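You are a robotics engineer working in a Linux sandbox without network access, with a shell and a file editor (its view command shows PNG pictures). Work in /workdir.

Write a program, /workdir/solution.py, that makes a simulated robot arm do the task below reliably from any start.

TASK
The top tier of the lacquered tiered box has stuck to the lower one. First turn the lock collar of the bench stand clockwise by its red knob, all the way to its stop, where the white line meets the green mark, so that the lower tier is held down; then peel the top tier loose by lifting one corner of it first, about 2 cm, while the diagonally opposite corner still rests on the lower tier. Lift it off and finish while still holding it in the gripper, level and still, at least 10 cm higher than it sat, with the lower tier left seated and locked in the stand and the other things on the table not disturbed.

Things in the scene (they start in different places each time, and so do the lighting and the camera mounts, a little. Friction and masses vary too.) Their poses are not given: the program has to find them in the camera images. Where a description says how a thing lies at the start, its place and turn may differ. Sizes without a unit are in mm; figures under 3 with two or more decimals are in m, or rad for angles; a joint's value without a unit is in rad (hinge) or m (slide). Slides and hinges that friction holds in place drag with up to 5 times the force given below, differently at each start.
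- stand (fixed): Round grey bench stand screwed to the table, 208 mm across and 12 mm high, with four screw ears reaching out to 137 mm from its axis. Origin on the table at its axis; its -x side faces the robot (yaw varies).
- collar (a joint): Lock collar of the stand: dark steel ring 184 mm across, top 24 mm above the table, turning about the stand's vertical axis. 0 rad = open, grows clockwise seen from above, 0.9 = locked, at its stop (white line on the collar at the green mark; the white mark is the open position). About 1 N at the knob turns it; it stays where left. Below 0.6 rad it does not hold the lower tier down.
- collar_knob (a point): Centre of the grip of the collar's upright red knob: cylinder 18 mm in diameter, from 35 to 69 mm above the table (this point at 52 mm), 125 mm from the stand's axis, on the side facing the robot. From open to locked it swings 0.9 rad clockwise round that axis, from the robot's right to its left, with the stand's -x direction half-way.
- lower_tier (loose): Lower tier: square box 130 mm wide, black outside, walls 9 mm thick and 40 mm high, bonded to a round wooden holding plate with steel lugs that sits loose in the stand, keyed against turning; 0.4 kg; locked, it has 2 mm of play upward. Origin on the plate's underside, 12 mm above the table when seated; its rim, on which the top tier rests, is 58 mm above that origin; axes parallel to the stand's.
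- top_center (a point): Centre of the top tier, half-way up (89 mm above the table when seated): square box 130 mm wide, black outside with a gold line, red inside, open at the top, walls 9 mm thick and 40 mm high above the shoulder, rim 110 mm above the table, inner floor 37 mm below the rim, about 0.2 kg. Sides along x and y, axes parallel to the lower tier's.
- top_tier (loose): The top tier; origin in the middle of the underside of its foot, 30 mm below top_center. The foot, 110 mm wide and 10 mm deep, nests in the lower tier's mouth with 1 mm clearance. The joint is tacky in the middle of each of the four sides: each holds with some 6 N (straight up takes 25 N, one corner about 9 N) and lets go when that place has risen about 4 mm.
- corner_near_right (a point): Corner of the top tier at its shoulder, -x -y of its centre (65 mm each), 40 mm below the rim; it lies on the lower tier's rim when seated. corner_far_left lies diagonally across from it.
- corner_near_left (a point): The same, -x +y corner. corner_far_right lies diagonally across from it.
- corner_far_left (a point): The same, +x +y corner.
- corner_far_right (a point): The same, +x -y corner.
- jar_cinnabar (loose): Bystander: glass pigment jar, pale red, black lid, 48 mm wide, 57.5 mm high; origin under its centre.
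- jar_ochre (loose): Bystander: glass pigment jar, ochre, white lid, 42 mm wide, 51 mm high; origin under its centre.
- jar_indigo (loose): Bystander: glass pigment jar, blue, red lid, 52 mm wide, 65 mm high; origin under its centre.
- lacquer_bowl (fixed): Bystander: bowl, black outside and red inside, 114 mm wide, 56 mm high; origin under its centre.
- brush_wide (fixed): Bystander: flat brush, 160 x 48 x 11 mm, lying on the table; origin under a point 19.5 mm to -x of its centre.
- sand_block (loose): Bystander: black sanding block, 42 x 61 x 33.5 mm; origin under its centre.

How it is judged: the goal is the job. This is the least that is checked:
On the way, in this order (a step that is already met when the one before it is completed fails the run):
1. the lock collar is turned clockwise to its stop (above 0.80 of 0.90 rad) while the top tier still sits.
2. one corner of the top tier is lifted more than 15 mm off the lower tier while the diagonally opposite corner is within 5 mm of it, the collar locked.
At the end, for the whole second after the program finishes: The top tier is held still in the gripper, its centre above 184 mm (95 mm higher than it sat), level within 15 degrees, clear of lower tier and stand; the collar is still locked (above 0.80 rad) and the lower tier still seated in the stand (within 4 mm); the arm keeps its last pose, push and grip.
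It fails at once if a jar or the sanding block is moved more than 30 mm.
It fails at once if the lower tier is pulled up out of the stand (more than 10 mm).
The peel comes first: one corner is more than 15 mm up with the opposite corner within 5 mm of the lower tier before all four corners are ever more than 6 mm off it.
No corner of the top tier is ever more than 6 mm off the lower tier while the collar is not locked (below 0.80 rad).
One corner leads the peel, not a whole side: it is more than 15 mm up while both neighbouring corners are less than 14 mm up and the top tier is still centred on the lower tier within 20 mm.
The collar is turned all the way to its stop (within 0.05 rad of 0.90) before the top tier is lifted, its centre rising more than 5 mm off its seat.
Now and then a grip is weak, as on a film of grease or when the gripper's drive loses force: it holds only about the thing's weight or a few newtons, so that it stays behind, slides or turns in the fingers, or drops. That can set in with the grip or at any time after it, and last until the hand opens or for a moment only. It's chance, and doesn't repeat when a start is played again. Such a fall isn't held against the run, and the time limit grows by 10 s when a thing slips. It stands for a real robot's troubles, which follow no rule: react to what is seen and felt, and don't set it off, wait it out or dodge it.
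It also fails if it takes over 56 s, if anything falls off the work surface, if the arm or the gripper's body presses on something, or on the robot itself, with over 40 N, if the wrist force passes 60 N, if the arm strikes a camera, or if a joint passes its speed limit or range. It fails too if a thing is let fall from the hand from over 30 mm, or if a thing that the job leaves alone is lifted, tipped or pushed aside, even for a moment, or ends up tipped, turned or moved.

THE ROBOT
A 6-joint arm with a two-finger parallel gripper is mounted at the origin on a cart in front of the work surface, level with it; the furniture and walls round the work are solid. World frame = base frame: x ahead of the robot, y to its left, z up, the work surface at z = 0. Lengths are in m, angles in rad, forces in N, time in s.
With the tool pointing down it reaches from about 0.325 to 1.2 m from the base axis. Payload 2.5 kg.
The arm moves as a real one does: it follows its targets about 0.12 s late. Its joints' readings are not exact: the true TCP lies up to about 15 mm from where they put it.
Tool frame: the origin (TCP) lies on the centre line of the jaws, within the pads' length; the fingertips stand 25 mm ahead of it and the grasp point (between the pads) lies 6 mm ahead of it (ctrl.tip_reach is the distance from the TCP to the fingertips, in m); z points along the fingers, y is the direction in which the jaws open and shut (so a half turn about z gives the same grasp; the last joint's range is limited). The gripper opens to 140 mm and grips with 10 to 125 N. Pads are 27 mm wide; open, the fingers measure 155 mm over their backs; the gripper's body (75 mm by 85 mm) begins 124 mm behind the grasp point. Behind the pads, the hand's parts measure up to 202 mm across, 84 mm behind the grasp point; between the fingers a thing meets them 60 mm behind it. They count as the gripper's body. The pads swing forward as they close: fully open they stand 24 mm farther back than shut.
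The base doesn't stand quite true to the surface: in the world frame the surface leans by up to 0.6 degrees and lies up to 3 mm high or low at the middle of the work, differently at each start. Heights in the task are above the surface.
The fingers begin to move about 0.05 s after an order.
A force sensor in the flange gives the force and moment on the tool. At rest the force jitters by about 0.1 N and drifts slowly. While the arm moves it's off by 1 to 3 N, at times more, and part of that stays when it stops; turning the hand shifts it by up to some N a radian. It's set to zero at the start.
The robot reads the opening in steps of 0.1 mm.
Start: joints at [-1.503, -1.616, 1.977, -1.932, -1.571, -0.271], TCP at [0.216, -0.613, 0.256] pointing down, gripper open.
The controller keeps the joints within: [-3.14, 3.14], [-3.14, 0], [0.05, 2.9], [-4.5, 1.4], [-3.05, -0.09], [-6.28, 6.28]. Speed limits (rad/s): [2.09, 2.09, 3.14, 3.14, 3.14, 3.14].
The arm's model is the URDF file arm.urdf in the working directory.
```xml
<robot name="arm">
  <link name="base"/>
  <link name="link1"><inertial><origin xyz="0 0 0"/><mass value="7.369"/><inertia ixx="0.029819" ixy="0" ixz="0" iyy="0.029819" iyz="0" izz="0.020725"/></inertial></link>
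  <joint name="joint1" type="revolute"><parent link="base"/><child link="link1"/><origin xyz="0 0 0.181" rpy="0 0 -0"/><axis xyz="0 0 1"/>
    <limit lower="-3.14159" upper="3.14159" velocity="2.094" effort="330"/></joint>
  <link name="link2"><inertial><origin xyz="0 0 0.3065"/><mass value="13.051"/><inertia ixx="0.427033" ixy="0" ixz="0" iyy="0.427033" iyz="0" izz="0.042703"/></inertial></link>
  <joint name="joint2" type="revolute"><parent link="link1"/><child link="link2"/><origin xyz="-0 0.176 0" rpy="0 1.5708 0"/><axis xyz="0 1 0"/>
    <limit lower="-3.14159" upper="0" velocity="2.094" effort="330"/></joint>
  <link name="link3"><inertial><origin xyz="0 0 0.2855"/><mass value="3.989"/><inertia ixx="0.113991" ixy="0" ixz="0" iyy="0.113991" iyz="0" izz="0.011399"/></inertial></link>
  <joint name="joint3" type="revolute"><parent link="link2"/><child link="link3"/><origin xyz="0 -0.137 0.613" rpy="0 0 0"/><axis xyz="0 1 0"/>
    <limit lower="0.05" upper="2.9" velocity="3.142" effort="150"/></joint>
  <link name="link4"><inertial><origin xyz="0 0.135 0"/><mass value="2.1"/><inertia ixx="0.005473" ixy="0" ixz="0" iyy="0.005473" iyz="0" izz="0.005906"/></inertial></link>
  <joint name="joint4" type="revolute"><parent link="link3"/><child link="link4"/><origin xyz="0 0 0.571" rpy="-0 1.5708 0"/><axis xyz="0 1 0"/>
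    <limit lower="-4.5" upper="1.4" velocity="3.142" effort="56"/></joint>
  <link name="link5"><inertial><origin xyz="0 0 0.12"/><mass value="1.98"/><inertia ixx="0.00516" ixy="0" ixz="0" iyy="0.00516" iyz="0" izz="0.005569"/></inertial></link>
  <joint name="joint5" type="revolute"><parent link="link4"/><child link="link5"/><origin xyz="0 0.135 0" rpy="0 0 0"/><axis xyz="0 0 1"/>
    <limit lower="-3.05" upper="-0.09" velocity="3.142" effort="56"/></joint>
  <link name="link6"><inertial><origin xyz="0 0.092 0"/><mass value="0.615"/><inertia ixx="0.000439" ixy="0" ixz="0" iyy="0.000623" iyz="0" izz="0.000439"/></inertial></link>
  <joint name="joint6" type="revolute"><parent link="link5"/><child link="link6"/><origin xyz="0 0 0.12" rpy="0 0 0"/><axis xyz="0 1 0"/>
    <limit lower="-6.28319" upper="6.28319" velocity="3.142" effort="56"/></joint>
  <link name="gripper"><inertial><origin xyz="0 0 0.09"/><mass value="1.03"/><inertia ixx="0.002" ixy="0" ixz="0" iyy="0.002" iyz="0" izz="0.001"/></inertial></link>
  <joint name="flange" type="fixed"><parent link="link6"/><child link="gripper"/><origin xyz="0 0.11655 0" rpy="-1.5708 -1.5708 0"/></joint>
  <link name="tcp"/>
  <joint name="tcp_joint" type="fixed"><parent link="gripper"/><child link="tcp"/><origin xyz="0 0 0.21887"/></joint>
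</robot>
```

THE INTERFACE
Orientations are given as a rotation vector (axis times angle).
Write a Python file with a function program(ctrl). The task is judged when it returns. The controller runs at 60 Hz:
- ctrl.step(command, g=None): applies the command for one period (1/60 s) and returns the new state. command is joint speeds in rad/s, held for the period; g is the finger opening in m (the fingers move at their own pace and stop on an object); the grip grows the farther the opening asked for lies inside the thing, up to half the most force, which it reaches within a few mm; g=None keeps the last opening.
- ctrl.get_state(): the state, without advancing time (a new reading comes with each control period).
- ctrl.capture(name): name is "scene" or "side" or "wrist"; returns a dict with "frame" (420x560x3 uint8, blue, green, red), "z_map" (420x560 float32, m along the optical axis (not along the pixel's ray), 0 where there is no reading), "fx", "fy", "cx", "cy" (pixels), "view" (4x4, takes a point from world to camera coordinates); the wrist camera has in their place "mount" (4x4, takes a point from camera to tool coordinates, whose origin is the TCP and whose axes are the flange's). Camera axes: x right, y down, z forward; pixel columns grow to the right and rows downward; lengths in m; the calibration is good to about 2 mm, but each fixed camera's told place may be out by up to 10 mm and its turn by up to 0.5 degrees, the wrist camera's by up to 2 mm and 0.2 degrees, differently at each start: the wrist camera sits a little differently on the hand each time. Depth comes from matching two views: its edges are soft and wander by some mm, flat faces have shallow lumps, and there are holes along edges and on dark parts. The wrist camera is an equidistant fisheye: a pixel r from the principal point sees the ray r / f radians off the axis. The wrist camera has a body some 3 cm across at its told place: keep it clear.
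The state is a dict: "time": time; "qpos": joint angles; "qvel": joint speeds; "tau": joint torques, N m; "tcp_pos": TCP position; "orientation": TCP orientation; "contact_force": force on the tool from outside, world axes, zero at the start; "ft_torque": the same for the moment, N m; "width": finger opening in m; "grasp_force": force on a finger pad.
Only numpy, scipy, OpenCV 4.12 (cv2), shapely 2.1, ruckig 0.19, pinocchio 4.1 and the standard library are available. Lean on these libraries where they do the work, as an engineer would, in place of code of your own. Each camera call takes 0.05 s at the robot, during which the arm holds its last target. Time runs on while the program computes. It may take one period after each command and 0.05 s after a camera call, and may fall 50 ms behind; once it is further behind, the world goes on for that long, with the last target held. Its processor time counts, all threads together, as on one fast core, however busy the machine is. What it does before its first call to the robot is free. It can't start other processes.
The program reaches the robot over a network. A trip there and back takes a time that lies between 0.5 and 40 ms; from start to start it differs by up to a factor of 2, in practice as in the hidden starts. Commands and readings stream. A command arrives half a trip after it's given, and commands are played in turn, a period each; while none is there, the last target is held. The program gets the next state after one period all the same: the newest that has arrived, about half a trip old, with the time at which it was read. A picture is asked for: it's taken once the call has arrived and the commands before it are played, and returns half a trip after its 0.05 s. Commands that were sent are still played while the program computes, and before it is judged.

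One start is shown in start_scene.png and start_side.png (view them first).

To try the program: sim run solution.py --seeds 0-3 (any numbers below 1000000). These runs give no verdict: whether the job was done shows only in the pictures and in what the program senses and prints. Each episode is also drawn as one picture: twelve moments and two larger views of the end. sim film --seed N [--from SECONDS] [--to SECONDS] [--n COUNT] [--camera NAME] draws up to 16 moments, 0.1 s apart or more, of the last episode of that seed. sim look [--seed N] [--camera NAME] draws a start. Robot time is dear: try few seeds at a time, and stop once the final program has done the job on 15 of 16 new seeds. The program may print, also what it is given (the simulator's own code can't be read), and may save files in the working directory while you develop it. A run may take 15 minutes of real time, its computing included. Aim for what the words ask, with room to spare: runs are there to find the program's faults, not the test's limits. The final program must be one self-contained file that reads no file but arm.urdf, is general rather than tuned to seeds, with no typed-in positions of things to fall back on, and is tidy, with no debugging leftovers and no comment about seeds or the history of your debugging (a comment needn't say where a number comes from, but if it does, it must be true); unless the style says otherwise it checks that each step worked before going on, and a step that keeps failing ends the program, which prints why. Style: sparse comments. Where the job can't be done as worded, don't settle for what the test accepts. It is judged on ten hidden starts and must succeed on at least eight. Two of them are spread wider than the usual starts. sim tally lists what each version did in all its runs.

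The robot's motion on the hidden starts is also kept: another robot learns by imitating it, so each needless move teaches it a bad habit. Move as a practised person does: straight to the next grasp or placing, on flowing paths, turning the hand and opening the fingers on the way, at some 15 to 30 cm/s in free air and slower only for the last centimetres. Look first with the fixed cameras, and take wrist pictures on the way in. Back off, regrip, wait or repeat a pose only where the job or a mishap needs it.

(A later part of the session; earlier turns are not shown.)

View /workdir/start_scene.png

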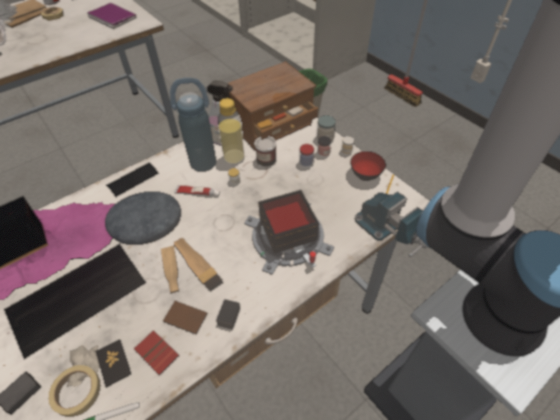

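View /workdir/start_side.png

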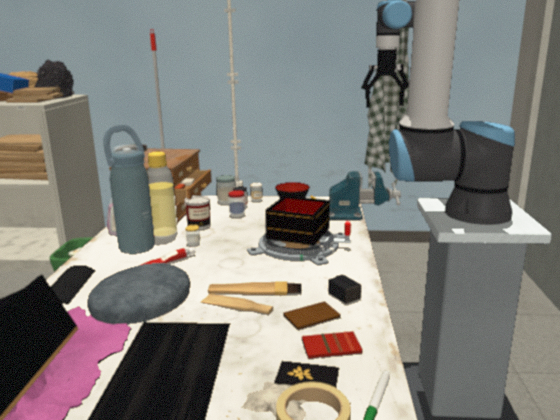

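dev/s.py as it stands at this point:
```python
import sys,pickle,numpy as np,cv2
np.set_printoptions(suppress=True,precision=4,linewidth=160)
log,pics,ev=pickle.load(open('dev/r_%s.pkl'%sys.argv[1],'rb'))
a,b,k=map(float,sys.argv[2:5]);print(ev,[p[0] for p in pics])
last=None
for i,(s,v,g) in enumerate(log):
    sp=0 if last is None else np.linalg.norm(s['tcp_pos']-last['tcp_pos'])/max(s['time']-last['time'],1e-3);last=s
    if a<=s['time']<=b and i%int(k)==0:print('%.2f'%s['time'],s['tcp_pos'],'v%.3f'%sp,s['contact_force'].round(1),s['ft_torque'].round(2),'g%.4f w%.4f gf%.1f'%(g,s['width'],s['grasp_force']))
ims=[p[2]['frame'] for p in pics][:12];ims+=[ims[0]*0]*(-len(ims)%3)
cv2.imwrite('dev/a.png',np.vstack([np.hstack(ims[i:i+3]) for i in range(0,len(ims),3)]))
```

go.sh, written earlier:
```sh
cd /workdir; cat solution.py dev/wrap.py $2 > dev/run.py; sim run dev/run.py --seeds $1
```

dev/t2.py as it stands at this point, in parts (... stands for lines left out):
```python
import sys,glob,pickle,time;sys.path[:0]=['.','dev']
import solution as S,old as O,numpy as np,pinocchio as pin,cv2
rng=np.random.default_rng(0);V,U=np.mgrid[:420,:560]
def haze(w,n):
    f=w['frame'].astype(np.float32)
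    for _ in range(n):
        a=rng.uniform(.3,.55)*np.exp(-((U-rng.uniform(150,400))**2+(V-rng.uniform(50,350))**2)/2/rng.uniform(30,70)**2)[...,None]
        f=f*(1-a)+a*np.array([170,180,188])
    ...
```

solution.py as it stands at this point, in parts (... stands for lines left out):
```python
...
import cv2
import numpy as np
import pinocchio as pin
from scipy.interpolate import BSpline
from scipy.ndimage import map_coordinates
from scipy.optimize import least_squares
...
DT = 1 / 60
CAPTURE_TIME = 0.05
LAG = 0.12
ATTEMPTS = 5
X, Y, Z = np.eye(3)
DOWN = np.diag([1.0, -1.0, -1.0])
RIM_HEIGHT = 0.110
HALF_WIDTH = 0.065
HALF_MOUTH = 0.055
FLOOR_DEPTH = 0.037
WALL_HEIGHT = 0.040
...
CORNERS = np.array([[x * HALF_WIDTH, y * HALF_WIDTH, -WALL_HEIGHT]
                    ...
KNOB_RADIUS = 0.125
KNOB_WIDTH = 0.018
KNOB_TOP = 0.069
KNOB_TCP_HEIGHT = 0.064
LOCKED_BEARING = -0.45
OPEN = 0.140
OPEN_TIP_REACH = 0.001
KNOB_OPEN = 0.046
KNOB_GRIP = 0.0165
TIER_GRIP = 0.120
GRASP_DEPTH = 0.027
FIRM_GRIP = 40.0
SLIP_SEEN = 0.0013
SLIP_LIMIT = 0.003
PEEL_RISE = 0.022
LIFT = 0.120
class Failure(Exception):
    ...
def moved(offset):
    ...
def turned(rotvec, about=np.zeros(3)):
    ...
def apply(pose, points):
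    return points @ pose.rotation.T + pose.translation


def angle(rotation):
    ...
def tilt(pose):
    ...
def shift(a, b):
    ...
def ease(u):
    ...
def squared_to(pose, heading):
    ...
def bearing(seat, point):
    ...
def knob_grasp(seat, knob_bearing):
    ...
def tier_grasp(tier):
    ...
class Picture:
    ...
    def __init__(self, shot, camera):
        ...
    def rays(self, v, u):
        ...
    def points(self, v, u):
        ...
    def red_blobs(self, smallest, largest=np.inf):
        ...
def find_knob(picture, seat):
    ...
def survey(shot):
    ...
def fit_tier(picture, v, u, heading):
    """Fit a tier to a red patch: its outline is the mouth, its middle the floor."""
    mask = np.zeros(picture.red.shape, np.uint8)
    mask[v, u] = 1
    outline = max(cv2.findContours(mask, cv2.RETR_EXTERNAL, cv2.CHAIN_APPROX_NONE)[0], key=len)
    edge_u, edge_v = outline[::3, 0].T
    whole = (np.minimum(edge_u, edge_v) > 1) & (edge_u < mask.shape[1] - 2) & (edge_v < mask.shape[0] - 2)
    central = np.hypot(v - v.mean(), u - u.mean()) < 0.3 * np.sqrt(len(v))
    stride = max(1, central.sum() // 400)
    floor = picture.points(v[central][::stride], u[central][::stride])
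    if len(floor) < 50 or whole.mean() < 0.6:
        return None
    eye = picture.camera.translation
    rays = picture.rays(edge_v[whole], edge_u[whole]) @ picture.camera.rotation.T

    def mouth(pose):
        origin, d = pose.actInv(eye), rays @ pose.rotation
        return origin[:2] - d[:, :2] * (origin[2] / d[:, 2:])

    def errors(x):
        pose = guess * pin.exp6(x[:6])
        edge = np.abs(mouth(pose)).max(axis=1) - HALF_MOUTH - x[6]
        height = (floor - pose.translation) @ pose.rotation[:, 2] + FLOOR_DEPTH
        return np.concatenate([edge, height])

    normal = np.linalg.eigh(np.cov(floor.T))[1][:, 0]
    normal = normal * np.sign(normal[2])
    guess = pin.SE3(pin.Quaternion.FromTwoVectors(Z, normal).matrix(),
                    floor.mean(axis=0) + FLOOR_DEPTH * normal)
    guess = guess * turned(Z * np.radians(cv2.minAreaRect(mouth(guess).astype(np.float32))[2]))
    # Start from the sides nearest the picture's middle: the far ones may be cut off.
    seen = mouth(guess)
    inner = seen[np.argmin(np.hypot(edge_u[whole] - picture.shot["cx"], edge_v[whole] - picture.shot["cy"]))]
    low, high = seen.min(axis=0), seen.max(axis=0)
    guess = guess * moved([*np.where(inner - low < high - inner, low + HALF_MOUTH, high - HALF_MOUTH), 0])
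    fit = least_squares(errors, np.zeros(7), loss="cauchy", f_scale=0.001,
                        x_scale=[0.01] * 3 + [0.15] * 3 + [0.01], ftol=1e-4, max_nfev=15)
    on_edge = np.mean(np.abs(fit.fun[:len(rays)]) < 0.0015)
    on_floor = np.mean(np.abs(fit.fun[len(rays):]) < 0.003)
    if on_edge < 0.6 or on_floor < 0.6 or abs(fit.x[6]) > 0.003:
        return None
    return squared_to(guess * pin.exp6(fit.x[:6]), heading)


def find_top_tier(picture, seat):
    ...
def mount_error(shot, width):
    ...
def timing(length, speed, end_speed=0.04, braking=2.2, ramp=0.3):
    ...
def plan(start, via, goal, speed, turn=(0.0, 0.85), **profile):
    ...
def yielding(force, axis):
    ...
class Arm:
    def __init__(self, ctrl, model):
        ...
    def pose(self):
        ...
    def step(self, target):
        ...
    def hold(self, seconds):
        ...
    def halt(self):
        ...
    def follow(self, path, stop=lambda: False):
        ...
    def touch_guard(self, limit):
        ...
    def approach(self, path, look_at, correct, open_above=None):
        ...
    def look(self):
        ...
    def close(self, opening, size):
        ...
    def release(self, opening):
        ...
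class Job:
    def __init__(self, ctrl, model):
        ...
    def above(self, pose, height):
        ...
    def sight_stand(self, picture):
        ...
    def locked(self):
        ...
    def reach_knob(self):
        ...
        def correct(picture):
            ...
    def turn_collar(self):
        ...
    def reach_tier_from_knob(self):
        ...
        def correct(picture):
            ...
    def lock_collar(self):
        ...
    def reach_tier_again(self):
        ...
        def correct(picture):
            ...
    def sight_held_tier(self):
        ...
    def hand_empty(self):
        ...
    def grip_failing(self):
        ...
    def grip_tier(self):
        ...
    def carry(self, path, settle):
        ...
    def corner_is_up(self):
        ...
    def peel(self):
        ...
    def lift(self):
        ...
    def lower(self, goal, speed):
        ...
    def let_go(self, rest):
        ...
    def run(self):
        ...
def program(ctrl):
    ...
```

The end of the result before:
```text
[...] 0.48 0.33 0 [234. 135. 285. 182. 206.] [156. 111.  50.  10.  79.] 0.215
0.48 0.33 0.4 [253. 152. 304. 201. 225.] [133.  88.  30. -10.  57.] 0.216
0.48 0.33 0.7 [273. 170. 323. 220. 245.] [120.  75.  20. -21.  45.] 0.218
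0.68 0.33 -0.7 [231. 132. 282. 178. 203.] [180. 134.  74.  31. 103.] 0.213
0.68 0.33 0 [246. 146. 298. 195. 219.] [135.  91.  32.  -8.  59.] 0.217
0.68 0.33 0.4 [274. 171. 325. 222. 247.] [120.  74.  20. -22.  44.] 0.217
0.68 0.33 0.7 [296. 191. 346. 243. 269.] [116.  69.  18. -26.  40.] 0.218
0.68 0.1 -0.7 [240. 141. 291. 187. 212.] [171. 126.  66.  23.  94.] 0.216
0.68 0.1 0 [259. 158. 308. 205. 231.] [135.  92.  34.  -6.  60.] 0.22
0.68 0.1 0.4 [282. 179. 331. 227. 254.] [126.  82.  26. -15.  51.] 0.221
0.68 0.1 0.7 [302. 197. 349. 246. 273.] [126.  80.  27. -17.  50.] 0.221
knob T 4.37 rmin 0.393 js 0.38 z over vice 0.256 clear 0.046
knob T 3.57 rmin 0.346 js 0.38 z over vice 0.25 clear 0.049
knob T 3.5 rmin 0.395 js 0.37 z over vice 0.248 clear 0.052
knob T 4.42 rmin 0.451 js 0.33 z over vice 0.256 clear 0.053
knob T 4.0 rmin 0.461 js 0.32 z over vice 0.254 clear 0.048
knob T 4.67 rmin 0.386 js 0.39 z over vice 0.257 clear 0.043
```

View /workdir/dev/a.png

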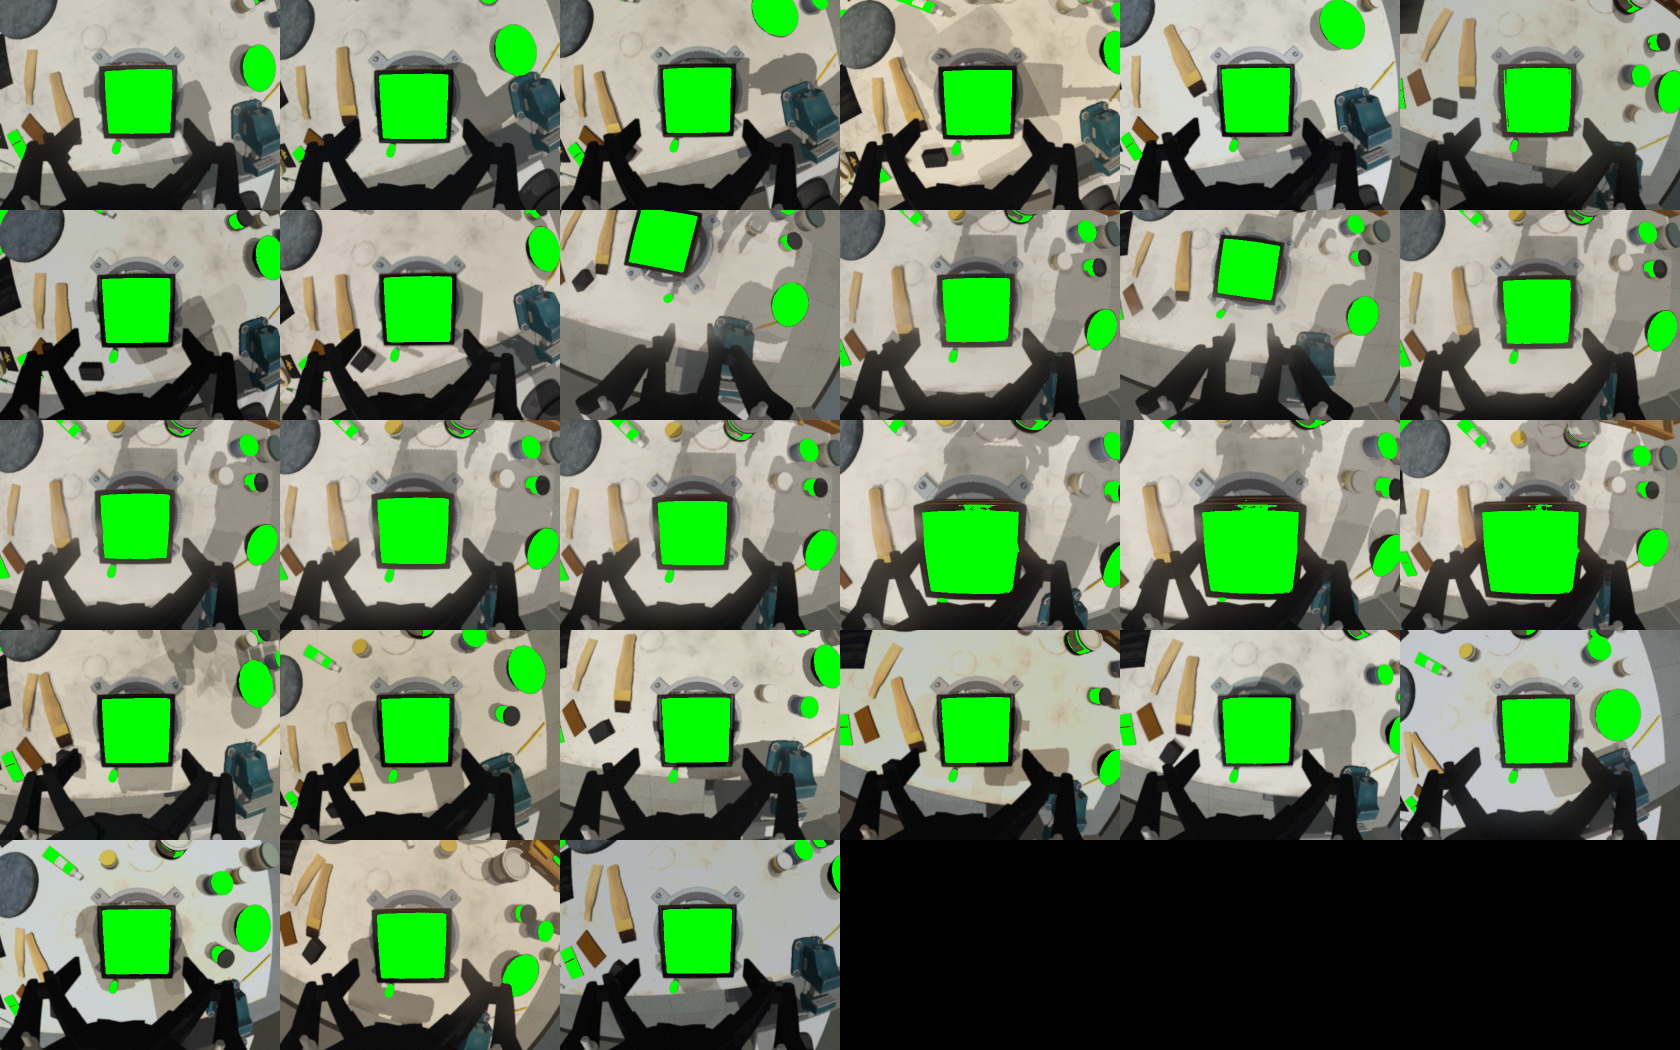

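```bash
cd /workdir; python - <<'E'
s=open('solution.py').read()
a="    mask[v, u] = 1\n"
s=s.replace(a,a+"    mask = cv2.morphologyEx(mask, cv2.MORPH_CLOSE, np.ones((9, 9), np.uint8))\n")
open('solution.py','w').write(s)
s=s.replace("    if on_edge < 0.6","    if len(v)>9000 and on_floor>.8:EDGE.append((on_edge,fit.x[6]))\n    if on_edge < 0.6")+"\nEDGE=[]\n"
open('dev/sol2.py','w').write(s)
E
sed 's/import solution as S/import sol2 as S/' dev/t2.py > dev/t3.py; echo "E=np.array(S.EDGE);print(np.sort(E[:,0])[:15].round(2),np.percentile(E,[0,5,50,100],axis=0))" >> dev/t3.py; python dev/t3.py | grep -v pkl; python dev/t3.py | grep -c MISS
sim run solution.py --seeds 106; sim run solution.py --seeds 200-207
```

```text
('crop', 20) 18 [0 0] [[0.489, 1.009, 1.126], [0.0, 0.0, 0.0]]
('crop', 40) 18 [0 0] [[0.454, 0.944, 1.607], [0.0, 0.0, 0.0]]
('crop', 55) 18 [2 0] [[0.7, 1.08, 1.157], [0.0, 0.0, 0.0]]
('sol2', 0) 127 [0 0] [[0.0, 0.0, 0.0], [0.0, 0.0, 0.0]]
('sol2', 2) 127 [0 0] [[0.348, 0.621, 2.954], [0.0, 0.002, 0.024]]
('old', 0) 127 [2 1] [[0.301, 0.543, 2.101], [0.0, 0.001, 0.008]]
('old', 2) 127 [8 2] [[0.564, 0.976, 1.929], [0.0, 0.003, 0.022]]
[0.71 0.73 0.81 0.81 0.83 0.83 0.84 0.84 0.84 0.84 0.85 0.85 0.85 0.86
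 0.87] [[ 7.07317073e-01 -2.87145974e-03]
 [ 9.38087852e-01 -9.47044552e-04]
 [ 1.00000000e+00 -5.84587955e-04]
 [ 1.00000000e+00  2.08262667e-03]]
0
seed 106: ran (13.58 s)
  peaks (forces smoothed over 0.04 s; joint_speed as a share of its limit): {'wrist_N': 21.74, 'joint_speed': 0.39}
  printed:
    corner heights after the peel, mm: [16.7  6.4  9.6 -0.7]
    corner heights after the peel, mm: [21.3 10.3 10.  -1.1]
    lifted 120 mm, tilt 1.5 deg, slip 0.5 mm
    done
seed 106 drawn, picture: /workdir/pics/film_37_106.png
1 run
seed 200: ran (13.53 s, 0.41 s of it while the program computed)
  peaks (forces smoothed over 0.04 s; joint_speed as a share of its limit): {'wrist_N': 19.72, 'joint_speed': 0.41}
  printed:
    corner heights after the peel, mm: [21.2 10.  10.3 -0.9]
    lifted 120 mm, tilt 1.5 deg, slip 0.3 mm
    done
seed 201: ran (13.4 s, 0.34 s of it while the program computed)
  peaks (forces smoothed over 0.04 s; joint_speed as a share of its limit): {'wrist_N': 21.6, 'joint_speed': 0.39}
  printed:
    corner heights after the peel, mm: [20.9 10.2 10.1 -0.6]
    lifted 120 mm, tilt 1.1 deg, slip 0.4 mm
    done
seed 202: ran (13.31 s, 0.33 s of it while the program computed)
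  peaks (forces smoothed over 0.04 s; joint_speed as a share of its limit): {'wrist_N': 21.89, 'joint_speed': 0.4}
  printed:
    corner heights after the peel, mm: [20.5 10.3  9.9 -0.3]
    lifted 120 mm, tilt 0.6 deg, slip 0.4 mm
    done
seed 203: ran (13.19 s, 0.37 s of it while the program computed)
  peaks (forces smoothed over 0.04 s; joint_speed as a share of its limit): {'wrist_N': 22.92, 'joint_speed': 0.4}
  printed:
    corner heights after the peel, mm: [20.6 10.1 10.  -0.5]
    lifted 120 mm, tilt 0.8 deg, slip 0.5 mm
    done
seed 204: ran (13.07 s, 0.09 s of it while the program computed)
  peaks (forces smoothed over 0.04 s; joint_speed as a share of its limit): {'wrist_N': 24.75, 'joint_speed': 0.41}
  printed:
    corner heights after the peel, mm: [20.9 10.4  9.8 -0.8]
    lifted 120 mm, tilt 1.1 deg, slip 0.2 mm
    done
seed 205: ran (15.65 s, 1.08 s of it while the program computed)
  peaks (forces smoothed over 0.04 s; joint_speed as a share of its limit): {'wrist_N': 23.6, 'joint_speed': 0.41}
  printed:
    the top tier slipped during the peel
    corner heights after the peel, mm: [20.9  9.7 10.  -1.2]
    lifted 120 mm, tilt 1.4 deg, slip 0.3 mm
    done
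seed 206: ran (13.38 s, 0.65 s of it while the program computed)
  peaks (forces smoothed over 0.04 s; joint_speed as a share of its limit): {'wrist_N': 19.76, 'joint_speed': 0.39}
  printed:
    corner heights after the peel, mm: [20.9 10.  10.2 -0.8]
    lifted 120 mm, tilt 0.9 deg, slip 0.3 mm
    done
seed 207: ran (12.77 s, 0.12 s of it while the program computed)
  peaks (forces smoothed over 0.04 s; joint_speed as a share of its limit): {'wrist_N': 20.83, 'joint_speed': 0.38}
  printed:
    corner heights after the peel, mm: [20.9 10.  10.1 -0.8]
    lifted 120 mm, tilt 0.5 deg, slip 0.4 mm
    done
seed 200 drawn, picture: /workdir/pics/film_45_200.png
seed 201 drawn, picture: /workdir/pics/film_45_201.png
seed 202 drawn, picture: /workdir/pics/film_45_202.png
seed 203 drawn, picture: /workdir/pics/film_45_203.png
seed 204 drawn, picture: /workdir/pics/film_45_204.png
seed 205 drawn, picture: /workdir/pics/film_45_205.png
seed 206 drawn, picture: /workdir/pics/film_45_206.png
seed 207 drawn, picture: /workdir/pics/film_45_207.png
8 run
```

```bash
cd /workdir; cat > dev/p.py <<'E'
import sys,pickle,time,cProfile,pstats;sys.path[:0]=['.']
from solution import *
log,pics,ev=pickle.load(open('dev/r_536983.pkl','rb'));T=np.array([l[0]['time'] for l in log])
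def tm(f):
    t=time.process_time();r=f();print(round(time.process_time()-t,4),end=' ');return r
seat,_=tm(lambda:survey(pics[0][2]));tm(lambda:survey(pics[0][2]));print()
def go():
  for t,n,w in pics[2:]:
    s=log[np.abs(T-(t-.05)).argmin()][0];C=pin.SE3(pin.exp3(s['orientation']),s['tcp_pos'])*pin.SE3(w['mount'])
    p=tm(lambda:Picture(w,C));r=tm(lambda:find_top_tier(p,seat));tm(lambda:find_knob(p,r));print()
go()
tm(lambda:plan(seat,[np.ones(3)*.3],moved([.2,-.6,.2]),.3))
E
python dev/p.py; echo; OPENBLAS_NUM_THREADS=1 python dev/p.py; uptime
```

```text
0.5658 0.1731 
0.0011 0.0889 0.0154 
0.0014 0.0485 0.0301 
0.0014 0.0477 0.0162 
0.0131 0.0347 0.0289 
0.0014 0.0483 0.0166 
0.0134 0.0187 0.0051 
0.0013 0.013 0.0054 
0.0012 0.0204 0.0063 
0.0012 0.0202 0.0048 
0.0015 0.0195 0.0037 
0.0033 
0.0582 0.0469 
0.0011 0.0141 0.0032 
0.0011 0.0113 0.005 
0.0011 0.0094 0.0029 
0.0009 0.0079 0.0036 
0.0009 0.0088 0.0035 
0.0009 0.0085 0.0038 
0.001 0.013 0.005 
0.0014 0.0217 0.0062 
0.0014 0.022 0.0056 
0.0017 0.0203 0.0038 
0.0037  07:05:00 up 38 min,  0 users,  load average: 2.66, 2.89, 2.00
```

```bash
cd /workdir; sed -i 's|    return points @ pose.rotation.T + pose.translation|    # einsum, unlike @, wakes no worker threads, whose processor time would stall the arm.\n    return np.einsum("...j,ij->...i", points, pose.rotation) + pose.translation|' solution.py; python dev/p.py; python dev/t2.py | grep -v pkl; sim run solution.py --seeds 300-307 | grep -v drawn; sim run solution.py --seeds 308-315| grep -v "^  printed"
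```

```text
0.2069 0.0544 
0.0012 0.0153 0.0036 
0.0013 0.0129 0.0059 
0.0015 0.0123 0.0043 
0.0014 0.0112 0.0057 
0.0013 0.0144 0.0059 
0.0016 0.0141 0.0062 
0.0014 0.015 0.0055 
0.0015 0.0234 0.0067 
0.0016 0.024 0.0057 
0.0014 0.0207 0.0043 
0.0036 ('crop', 20) 18 [0 0] [[0.489, 1.009, 1.126], [0.0, 0.0, 0.0]]
('crop', 40) 18 [0 0] [[0.454, 0.944, 1.607], [0.0, 0.0, 0.0]]
('crop', 55) 18 [2 0] [[0.7, 1.08, 1.157], [0.0, 0.0, 0.0]]
('solution', 0) 127 [0 0] [[0.0, 0.0, 0.0], [0.0, 0.0, 0.0]]
('solution', 2) 127 [0 0] [[0.348, 0.621, 2.954], [0.0, 0.002, 0.024]]
('old', 0) 127 [2 1] [[0.301, 0.543, 2.101], [0.0, 0.001, 0.008]]
('old', 2) 127 [8 2] [[0.564, 0.976, 1.929], [0.0, 0.003, 0.022]]
seed 300: ran (13.13 s, 0.11 s of it while the program computed)
  peaks (forces smoothed over 0.04 s; joint_speed as a share of its limit): {'wrist_N': 18.88, 'joint_speed': 0.4}
  printed:
    corner heights after the peel, mm: [21.1 10.1 10.2 -0.7]
    lifted 120 mm, tilt 1.0 deg, slip 0.3 mm
    done
seed 301: ran (25.41 s, 0.11 s of it while the program computed)
  peaks (forces smoothed over 0.04 s; joint_speed as a share of its limit): {'wrist_N': 24.88, 'joint_speed': 0.4}
  printed:
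    the top tier slipped during the peel
    the top tier slipped during the peel
    the top tier slipped during the peel
    the top tier slipped during the peel
    no firm grip on the top tier
    stopped: the top tier could not be peeled loose
seed 302: ran (13.49 s, 0.1 s of it while the program computed)
  peaks (forces smoothed over 0.04 s; joint_speed as a share of its limit): {'wrist_N': 23.13, 'joint_speed': 0.42}
  printed:
    corner heights after the peel, mm: [20.9 10.2 10.1 -0.7]
    lifted 120 mm, tilt 1.1 deg, slip 0.4 mm
    done
seed 303: ran (12.94 s, 0.15 s of it while the program computed)
  peaks (forces smoothed over 0.04 s; joint_speed as a share of its limit): {'wrist_N': 22.44, 'joint_speed': 0.39}
  printed:
    corner heights after the peel, mm: [21.1  9.8 10.3 -1. ]
    lifted 120 mm, tilt 1.1 deg, slip 0.4 mm
    done
seed 304: ran (13.13 s, 0.07 s of it while the program computed)
  peaks (forces smoothed over 0.04 s; joint_speed as a share of its limit): {'wrist_N': 20.09, 'joint_speed': 0.39}
  printed:
    corner heights after the peel, mm: [20.9 10.2 10.1 -0.7]
    lifted 120 mm, tilt 1.0 deg, slip 0.3 mm
    done
seed 305: ran (13.14 s)
  peaks (forces smoothed over 0.04 s; joint_speed as a share of its limit): {'wrist_N': 18.64, 'joint_speed': 0.4}
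  printed:
    corner heights after the peel, mm: [20.7 10.3  9.8 -0.6]
    lifted 120 mm, tilt 0.7 deg, slip 0.7 mm
    done
seed 306: ran (12.84 s)
  peaks (forces smoothed over 0.04 s; joint_speed as a share of its limit): {'wrist_N': 22.05, 'joint_speed': 0.38}
  printed:
    corner heights after the peel, mm: [21.1 10.  10.2 -0.9]
    lifted 120 mm, tilt 1.2 deg, slip 0.2 mm
    done
seed 307: ran (12.84 s)
  peaks (forces smoothed over 0.04 s; joint_speed as a share of its limit): {'wrist_N': 21.39, 'joint_speed': 0.39}
  printed:
    corner heights after the peel, mm: [21.1 10.  10.3 -0.8]
    lifted 120 mm, tilt 1.1 deg, slip 0.4 mm
    done
8 run
seed 308: ran (12.79 s)
  peaks (forces smoothed over 0.04 s; joint_speed as a share of its limit): {'wrist_N': 20.76, 'joint_speed': 0.38}
    corner heights after the peel, mm: [20.9 10.1  9.9 -0.9]
    lifted 120 mm, tilt 1.4 deg, slip 0.5 mm
    done
seed 309: ran (12.8 s, 0.06 s of it while the program computed)
  peaks (forces smoothed over 0.04 s; joint_speed as a share of its limit): {'wrist_N': 20.01, 'joint_speed': 0.39}
    corner heights after the peel, mm: [20.5 10.7  9.2 -0.6]
    lifted 120 mm, tilt 0.7 deg, slip 0.5 mm
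    done
seed 310: ran (13.22 s, 0.11 s of it while the program computed)
  peaks (forces smoothed over 0.04 s; joint_speed as a share of its limit): {'wrist_N': 23.93, 'joint_speed': 0.38}
    corner heights after the peel, mm: [20.9 10.2 10.  -0.7]
    lifted 120 mm, tilt 0.8 deg, slip 0.4 mm
    done
seed 311: ran (12.73 s)
  peaks (forces smoothed over 0.04 s; joint_speed as a share of its limit): {'wrist_N': 18.88, 'joint_speed': 0.38}
    corner heights after the peel, mm: [20.6  9.9 10.4 -0.4]
    lifted 120 mm, tilt 0.8 deg, slip 0.6 mm
    done
seed 312: ran (13.34 s, 0.07 s of it while the program computed)
  peaks (forces smoothed over 0.04 s; joint_speed as a share of its limit): {'wrist_N': 21.21, 'joint_speed': 0.42}
    corner heights after the peel, mm: [21.  10.1 10.1 -0.9]
    lifted 120 mm, tilt 0.6 deg, slip 0.5 mm
    done
seed 313: ran (12.96 s, 0.05 s of it while the program computed)
  peaks (forces smoothed over 0.04 s; joint_speed as a share of its limit): {'wrist_N': 23.04, 'joint_speed': 0.4}
    corner heights after the peel, mm: [20.7 10.1 10.  -0.6]
    lifted 120 mm, tilt 1.5 deg, slip 0.2 mm
    done
seed 314: ran (13.38 s)
  peaks (forces smoothed over 0.04 s; joint_speed as a share of its limit): {'wrist_N': 18.89, 'joint_speed': 0.4}
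    corner heights after the peel, mm: [20.5  9.7 10.5 -0.3]
    lifted 120 mm, tilt 0.7 deg, slip 0.6 mm
    done
seed 315: ran (13.04 s, 0.08 s of it while the program computed)
  peaks (forces smoothed over 0.04 s; joint_speed as a share of its limit): {'wrist_N': 20.23, 'joint_speed': 0.38}
    corner heights after the peel, mm: [20.9  9.7 10.3 -1. ]
    lifted 120 mm, tilt 0.7 deg, slip 0.4 mm
    done
seed 308 drawn, picture: /workdir/pics/film_61_308.png
seed 309 drawn, picture: /workdir/pics/film_61_309.png
seed 310 drawn, picture: /workdir/pics/film_61_310.png
seed 311 drawn, picture: /workdir/pics/film_61_311.png
seed 312 drawn, picture: /workdir/pics/film_61_312.png
seed 313 drawn, picture: /workdir/pics/film_61_313.png
seed 314 drawn, picture: /workdir/pics/film_61_314.png
seed 315 drawn, picture: /workdir/pics/film_61_315.png
8 run
```

View /workdir/pics/film_53_301.png

```bash
cd /workdir; ls pics | grep _301; sim film --seed 301 --from 8.5 --to 13 --n 12 --camera wrist; sh dev/go.sh 301 | tee dev/out; python dev/s.py $(grep tag dev/out | awk '{print $2}') 8.3 11.5 4
```

View /workdir/dev/a.png

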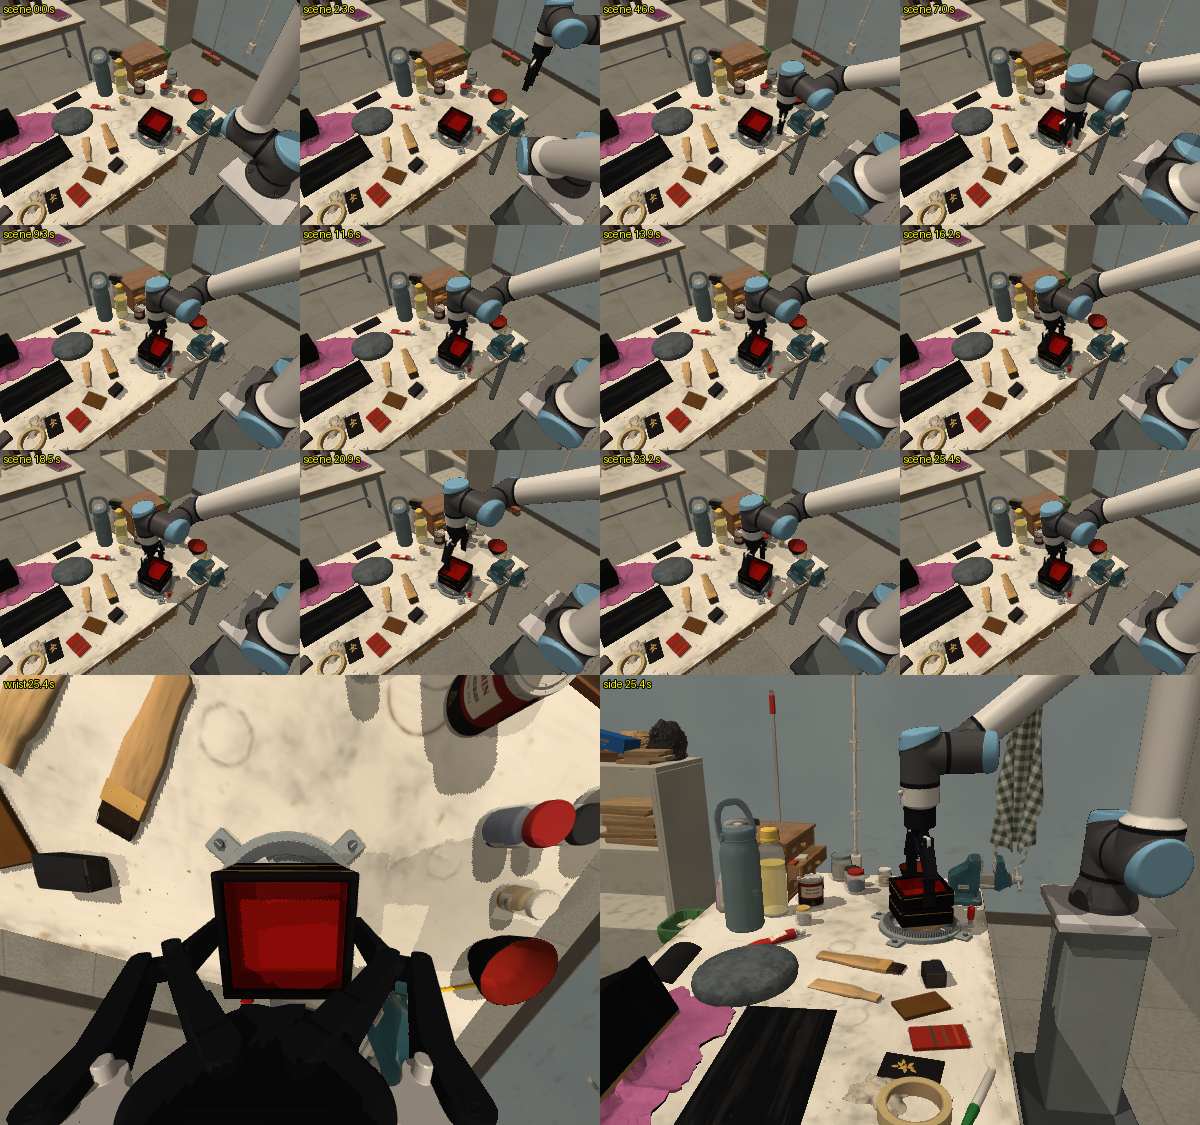

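```text
film_53_301.png
picture: /workdir/pics/part_3_301.png
seed 301: ran (29.22 s, 0.24 s of it while the program computed)
  peaks (forces smoothed over 0.04 s; joint_speed as a share of its limit): {'wrist_N': 39.13, 'joint_speed': 0.4}
  printed:
      4.15 reach_knob -> True  kb 0.364 w 0.0459 gf 0 
      6.32 turn_collar -> True  kb -0.480 w 0.0170 gf 16 
      8.62 reach_tier_from_knob -> True  kb -0.458 w 0.1401 gf 0 
      8.86 grip_tier -> True  kb -0.458 w 0.1279 gf 75 [  1.4   1.  -25.8]
      10.09 peel -> False  kb -0.458 w 0.1278 gf 79 [  1.4   1.  -25.8]
    the top tier slipped during the peel
      11.16 let_go -> None  kb -0.458 w 0.1399 gf 0 [  1.4   1.  -25.8]
      11.69 reach_tier_again -> True  kb -0.458 w 0.1401 gf 0 [  1.4   1.  -25.8]
      11.93 grip_tier -> True  kb -0.458 w 0.1279 gf 75 [ -0.1   1.  -26.1]
      13.17 peel -> False  kb -0.458 w 0.1278 gf 79 [ -0.1   1.  -26.1]
    the top tier slipped during the peel
      14.23 let_go -> None  kb -0.458 w 0.1399 gf 0 [ -0.1   1.  -26.1]
      14.77 reach_tier_again -> True  kb -0.458 w 0.1401 gf 0 [ -0.1   1.  -26.1]
      15.00 grip_tier -> True  kb -0.458 w 0.1280 gf 71 [ -0.6   1.4 -26.1]
    corner heights after the peel, mm: [21.1 10.4 10.5 -0.1]
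      16.23 peel -> True  kb -0.458 w 0.1278 gf 79 [ -3.5   4.1 -26. ]
      17.88 lift -> False  kb -0.458 w 0.1278 gf 78 [ -3.5   4.1 -26. ]
    the top tier slipped during the lift
      20.52 let_go -> None  kb -0.458 w 0.1399 gf 0 [ -0.    1.1 -26.1]
      21.16 reach_tier_again -> True  kb -0.458 w 0.1401 gf 0 [ -0.    1.1 -26.1]
      21.39 grip_tier -> True  kb -0.458 w 0.1276 gf 78 [  3.9   0.6 -23.8]
      21.56 lift -> False  kb -0.458 w 0.1295 gf 18 [  3.9   0.6 -23.8]
    the top tier slipped during the lift
      22.32 let_go -> None  kb -0.458 w 0.1399 gf 0 [  5.    1.  -24.4]
      23.17 reach_tier_again -> True  kb -0.458 w 0.1401 gf 0 [  5.    1.  -24.4]
      23.40 grip_tier -> True  kb -0.458 w 0.1280 gf 74 [  0.1   1.1 -26. ]
      25.10 lift -> False  kb -0.458 w 0.1276 gf 84 [  0.1   1.1 -26. ]
    the top tier slipped during the lift
      27.73 let_go -> None  kb -0.458 w 0.1399 gf 0 [  0.    1.  -25.8]
    stopped: the top tier could not be lifted off
      tag 537411
seed 301 drawn, picture: /workdir/pics/film_62_301.png
1 run
[('reach_knob', 0.15), ('turn_collar', 4.4167), ('reach_tier_from_knob', 6.4667), ('grip_tier', 8.625), ('peel', 8.8583), ('let_go', 10.0917), ('reach_tier_again', 11.1583), ('grip_tier', 11.6917), ('peel', 11.9333), ('let_go', 13.1667), ('reach_tier_again', 14.2333), ('grip_tier', 14.7667), ('peel', 15.0), ('lift', 16.2333), ('let_go', 17.875), ('reach_tier_again', 20.525), ('grip_tier', 21.1583), ('lift', 21.3917), ('let_go', 21.5583), ('reach_tier_again', 22.325), ('grip_tier', 23.1667), ('lift', 23.4), ('let_go', 25.1)] [0.05, 0.15, 3.0833, 7.6917, 8.8583, 10.0917, 10.1417, 11.2083, 11.3583, 11.9333, 13.1667, 13.2167, 14.2833, 14.4333, 15.0, 16.2333, 17.875, 17.925, 19.475, 20.575, 20.725, 21.3917, 21.6083, 22.3833, 22.5333, 22.6833, 23.4, 25.1, 25.15, 26.7083]
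8.34 [0.5188 0.2462 0.0976] v0.064 [ 2.2 -1.7  0.2] [ 0.06 -0.01 -0.08] g0.1400 w0.1401 gf0.0
8.41 [0.5188 0.2462 0.0938] v0.054 [ 2.5 -1.4  0.2] [ 0.05 -0.02 -0.09] g0.1400 w0.1401 gf0.0
8.47 [0.5188 0.2462 0.0908] v0.038 [ 1.9 -1.  -0.6] [ 0.04 -0.01 -0.08] g0.1400 w0.1401 gf0.0
8.54 [0.5188 0.2462 0.089 ] v0.020 [ 2.1 -1.1 -0.3] [ 0.04 -0.01 -0.08] g0.1400 w0.1401 gf0.0
8.61 [0.5188 0.2462 0.0882] v0.007 [ 2.4 -0.8 -0.2] [ 0.03 -0.02 -0.09] g0.1400 w0.1401 gf0.0
8.68 [0.5189 0.2462 0.088 ] v0.002 [ 2.3 -1.   0. ] [ 0.04 -0.01 -0.08] g0.1200 w0.1401 gf0.0
8.74 [0.5191 0.2463 0.0882] v0.018 [-3.2 -0.9 34.5] [ 0.07  2.43 -0.09] g0.1200 w0.1282 gf65.1
8.81 [0.5197 0.2464 0.0887] v0.000 [ 1.6 -0.3 11.4] [ 0.38  0.51 -0.09] g0.1200 w0.1279 gf75.1
8.93 [0.5197 0.2464 0.0887] v0.000 [ 1.6 -0.2 11.1] [ 0.4   0.55 -0.08] g0.1200 w0.1279 gf75.1
8.99 [0.5197 0.2464 0.0887] v0.001 [ 3.  -0.7  9.2] [ 0.38  0.21 -0.13] g0.1200 w0.1279 gf74.9
9.06 [0.5196 0.2464 0.0888] v0.002 [ 3.2 -0.6  6.3] [ 0.56 -0.06 -0.15] g0.1200 w0.1279 gf74.7
9.12 [0.5194 0.2464 0.089 ] v0.004 [ 2.7 -0.6  3. ] [ 0.61 -0.25 -0.15] g0.1200 w0.1279 gf74.4
9.19 [0.5193 0.2465 0.0894] v0.008 [ 2.8 -0.5  2.6] [ 0.72 -0.36 -0.14] g0.1200 w0.1279 gf74.3
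9.26 [0.5193 0.2466 0.09  ] v0.010 [2.2 0.  1.1] [ 1.   -0.33 -0.1 ] g0.1200 w0.1279 gf74.6
9.32 [0.5192 0.2467 0.0907] v0.010 [ 2.8 -0.6 -1.5] [ 0.71 -0.38 -0.1 ] g0.1200 w0.1279 gf75.4
9.39 [0.5191 0.2469 0.0914] v0.012 [ 2.8  0.6 -4.6] [ 1.01 -0.3  -0.16] g0.1200 w0.1279 gf76.3
9.46 [0.519  0.2471 0.0922] v0.012 [ 4.7  2.4 -8.4] [ 1.81 -1.22 -0.05] g0.1200 w0.1278 gf77.6
9.53 [0.5192 0.2473 0.0933] v0.021 [ 1.4  0.5 -0.5] [ 0.83 -0.05 -0.11] g0.1200 w0.1278 gf78.8
9.59 [0.5193 0.2473 0.0944] v0.016 [ 0.9 -1.3 -0.4] [ 0.42  0.17 -0.07] g0.1200 w0.1278 gf78.6
9.66 [0.5194 0.2475 0.0953] v0.014 [ 1.2 -2.6 -0.9] [ 0.05  0.08 -0.09] g0.1200 w0.1278 gf78.6
9.72 [0.5195 0.2476 0.0962] v0.014 [ 2.5 -2.1 -0.7] [ 0.03 -0.17 -0.1 ] g0.1200 w0.1278 gf78.6
9.79 [0.5197 0.2478 0.0971] v0.013 [ 1.6 -2.2 -0.1] [ 0.04 -0.08 -0.07] g0.1200 w0.1278 gf78.7
9.86 [0.5198 0.248  0.0978] v0.010 [ 0.9 -2.3  0.5] [-0.04  0.03 -0.06] g0.1200 w0.1278 gf78.7
9.93 [0.5199 0.2481 0.0984] v0.008 [ 0.7 -2.4  1.8] [ 0.02  0.13 -0.06] g0.1200 w0.1278 gf78.8
9.99 [0.5199 0.2482 0.0988] v0.005 [ 0.7 -2.5  1.6] [ 0.03  0.16 -0.06] g0.1200 w0.1278 gf78.8
10.16 [0.5199 0.2482 0.099 ] v0.001 [ 0.9 -2.7  1.2] [ 0.08  0.   -0.06] g0.1200 w0.1278 gf78.8
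10.22 [0.52   0.2482 0.099 ] v0.001 [ 0.9 -2.6  1.1] [ 0.1   0.   -0.06] g0.1200 w0.1278 gf78.8
10.29 [0.52   0.2482 0.0989] v0.003 [ 0.  -1.9  2.3] [ 0.2   0.18 -0.05] g0.1200 w0.1278 gf78.9
10.36 [0.52   0.2481 0.0986] v0.008 [ 0.  -1.1  4.1] [ 0.5   0.34 -0.07] g0.1200 w0.1278 gf79.0
10.43 [0.52   0.248  0.0976] v0.020 [-0.6  0.3  5. ] [ 0.73  0.61 -0.07] g0.1200 w0.1278 gf79.1
10.49 [0.52   0.2478 0.0961] v0.026 [ 0.2 -1.   3.1] [ 0.32  0.44 -0.06] g0.1200 w0.1278 gf79.2
10.56 [0.52   0.2475 0.0943] v0.022 [ 0.   0.3 14.8] [-0.19  0.83 -0.13] g0.1200 w0.1278 gf80.0
10.62 [0.5201 0.2474 0.0928] v0.031 [ 4.1 -0.8 -2.2] [ 0.02 -0.34 -0.09] g0.1200 w0.1278 gf78.5
10.69 [0.5197 0.2471 0.0912] v0.023 [ 2.4 -2.1 -1.8] [ 0.04 -0.   -0.1 ] g0.1200 w0.1278 gf78.6
10.76 [0.5196 0.2468 0.0901] v0.016 [ 2.1 -1.6 -1.3] [ 0.03 -0.01 -0.09] g0.1200 w0.1278 gf78.6
10.82 [0.5195 0.2466 0.0892] v0.011 [ 2.  -1.1 -1.2] [ 0.06 -0.03 -0.09] g0.1200 w0.1278 gf78.6
10.89 [0.5196 0.2465 0.0889] v0.004 [ 1.4 -1.3  4.1] [ 0.34  0.51 -0.06] g0.1200 w0.1278 gf79.1
10.96 [0.5197 0.2465 0.0889] v0.001 [ 1.4 -1.2  4.1] [ 0.3   0.58 -0.07] g0.1200 w0.1278 gf79.1
11.03 [0.5197 0.2465 0.0889] v0.001 [ 1.3 -1.4  4.2] [ 0.24  0.57 -0.08] g0.1400 w0.1278 gf79.1
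11.09 [0.5197 0.2464 0.0888] v0.005 [ 2.6 -1.4  0.8] [ 0.04  0.01 -0.11] g0.1400 w0.1337 gf0.0
11.16 [0.5197 0.2464 0.0887] v0.000 [ 2.8 -1.5  0.3] [ 0.05 -0.   -0.1 ] g0.1400 w0.1399 gf0.0
11.28 [0.5197 0.2464 0.0887] v0.000 [ 2.7 -1.7  0.4] [ 0.06 -0.01 -0.1 ] g0.1400 w0.1401 gf0.0
11.39 [0.5197 0.2464 0.0887] v0.001 [ 2.6 -1.4  0.4] [ 0.06 -0.01 -0.09] g0.1400 w0.1401 gf0.0
11.46 [0.5197 0.2464 0.0887] v0.001 [ 2.4 -1.3  0.5] [ 0.06  0.   -0.1 ] g0.1400 w0.1401 gf0.0
```

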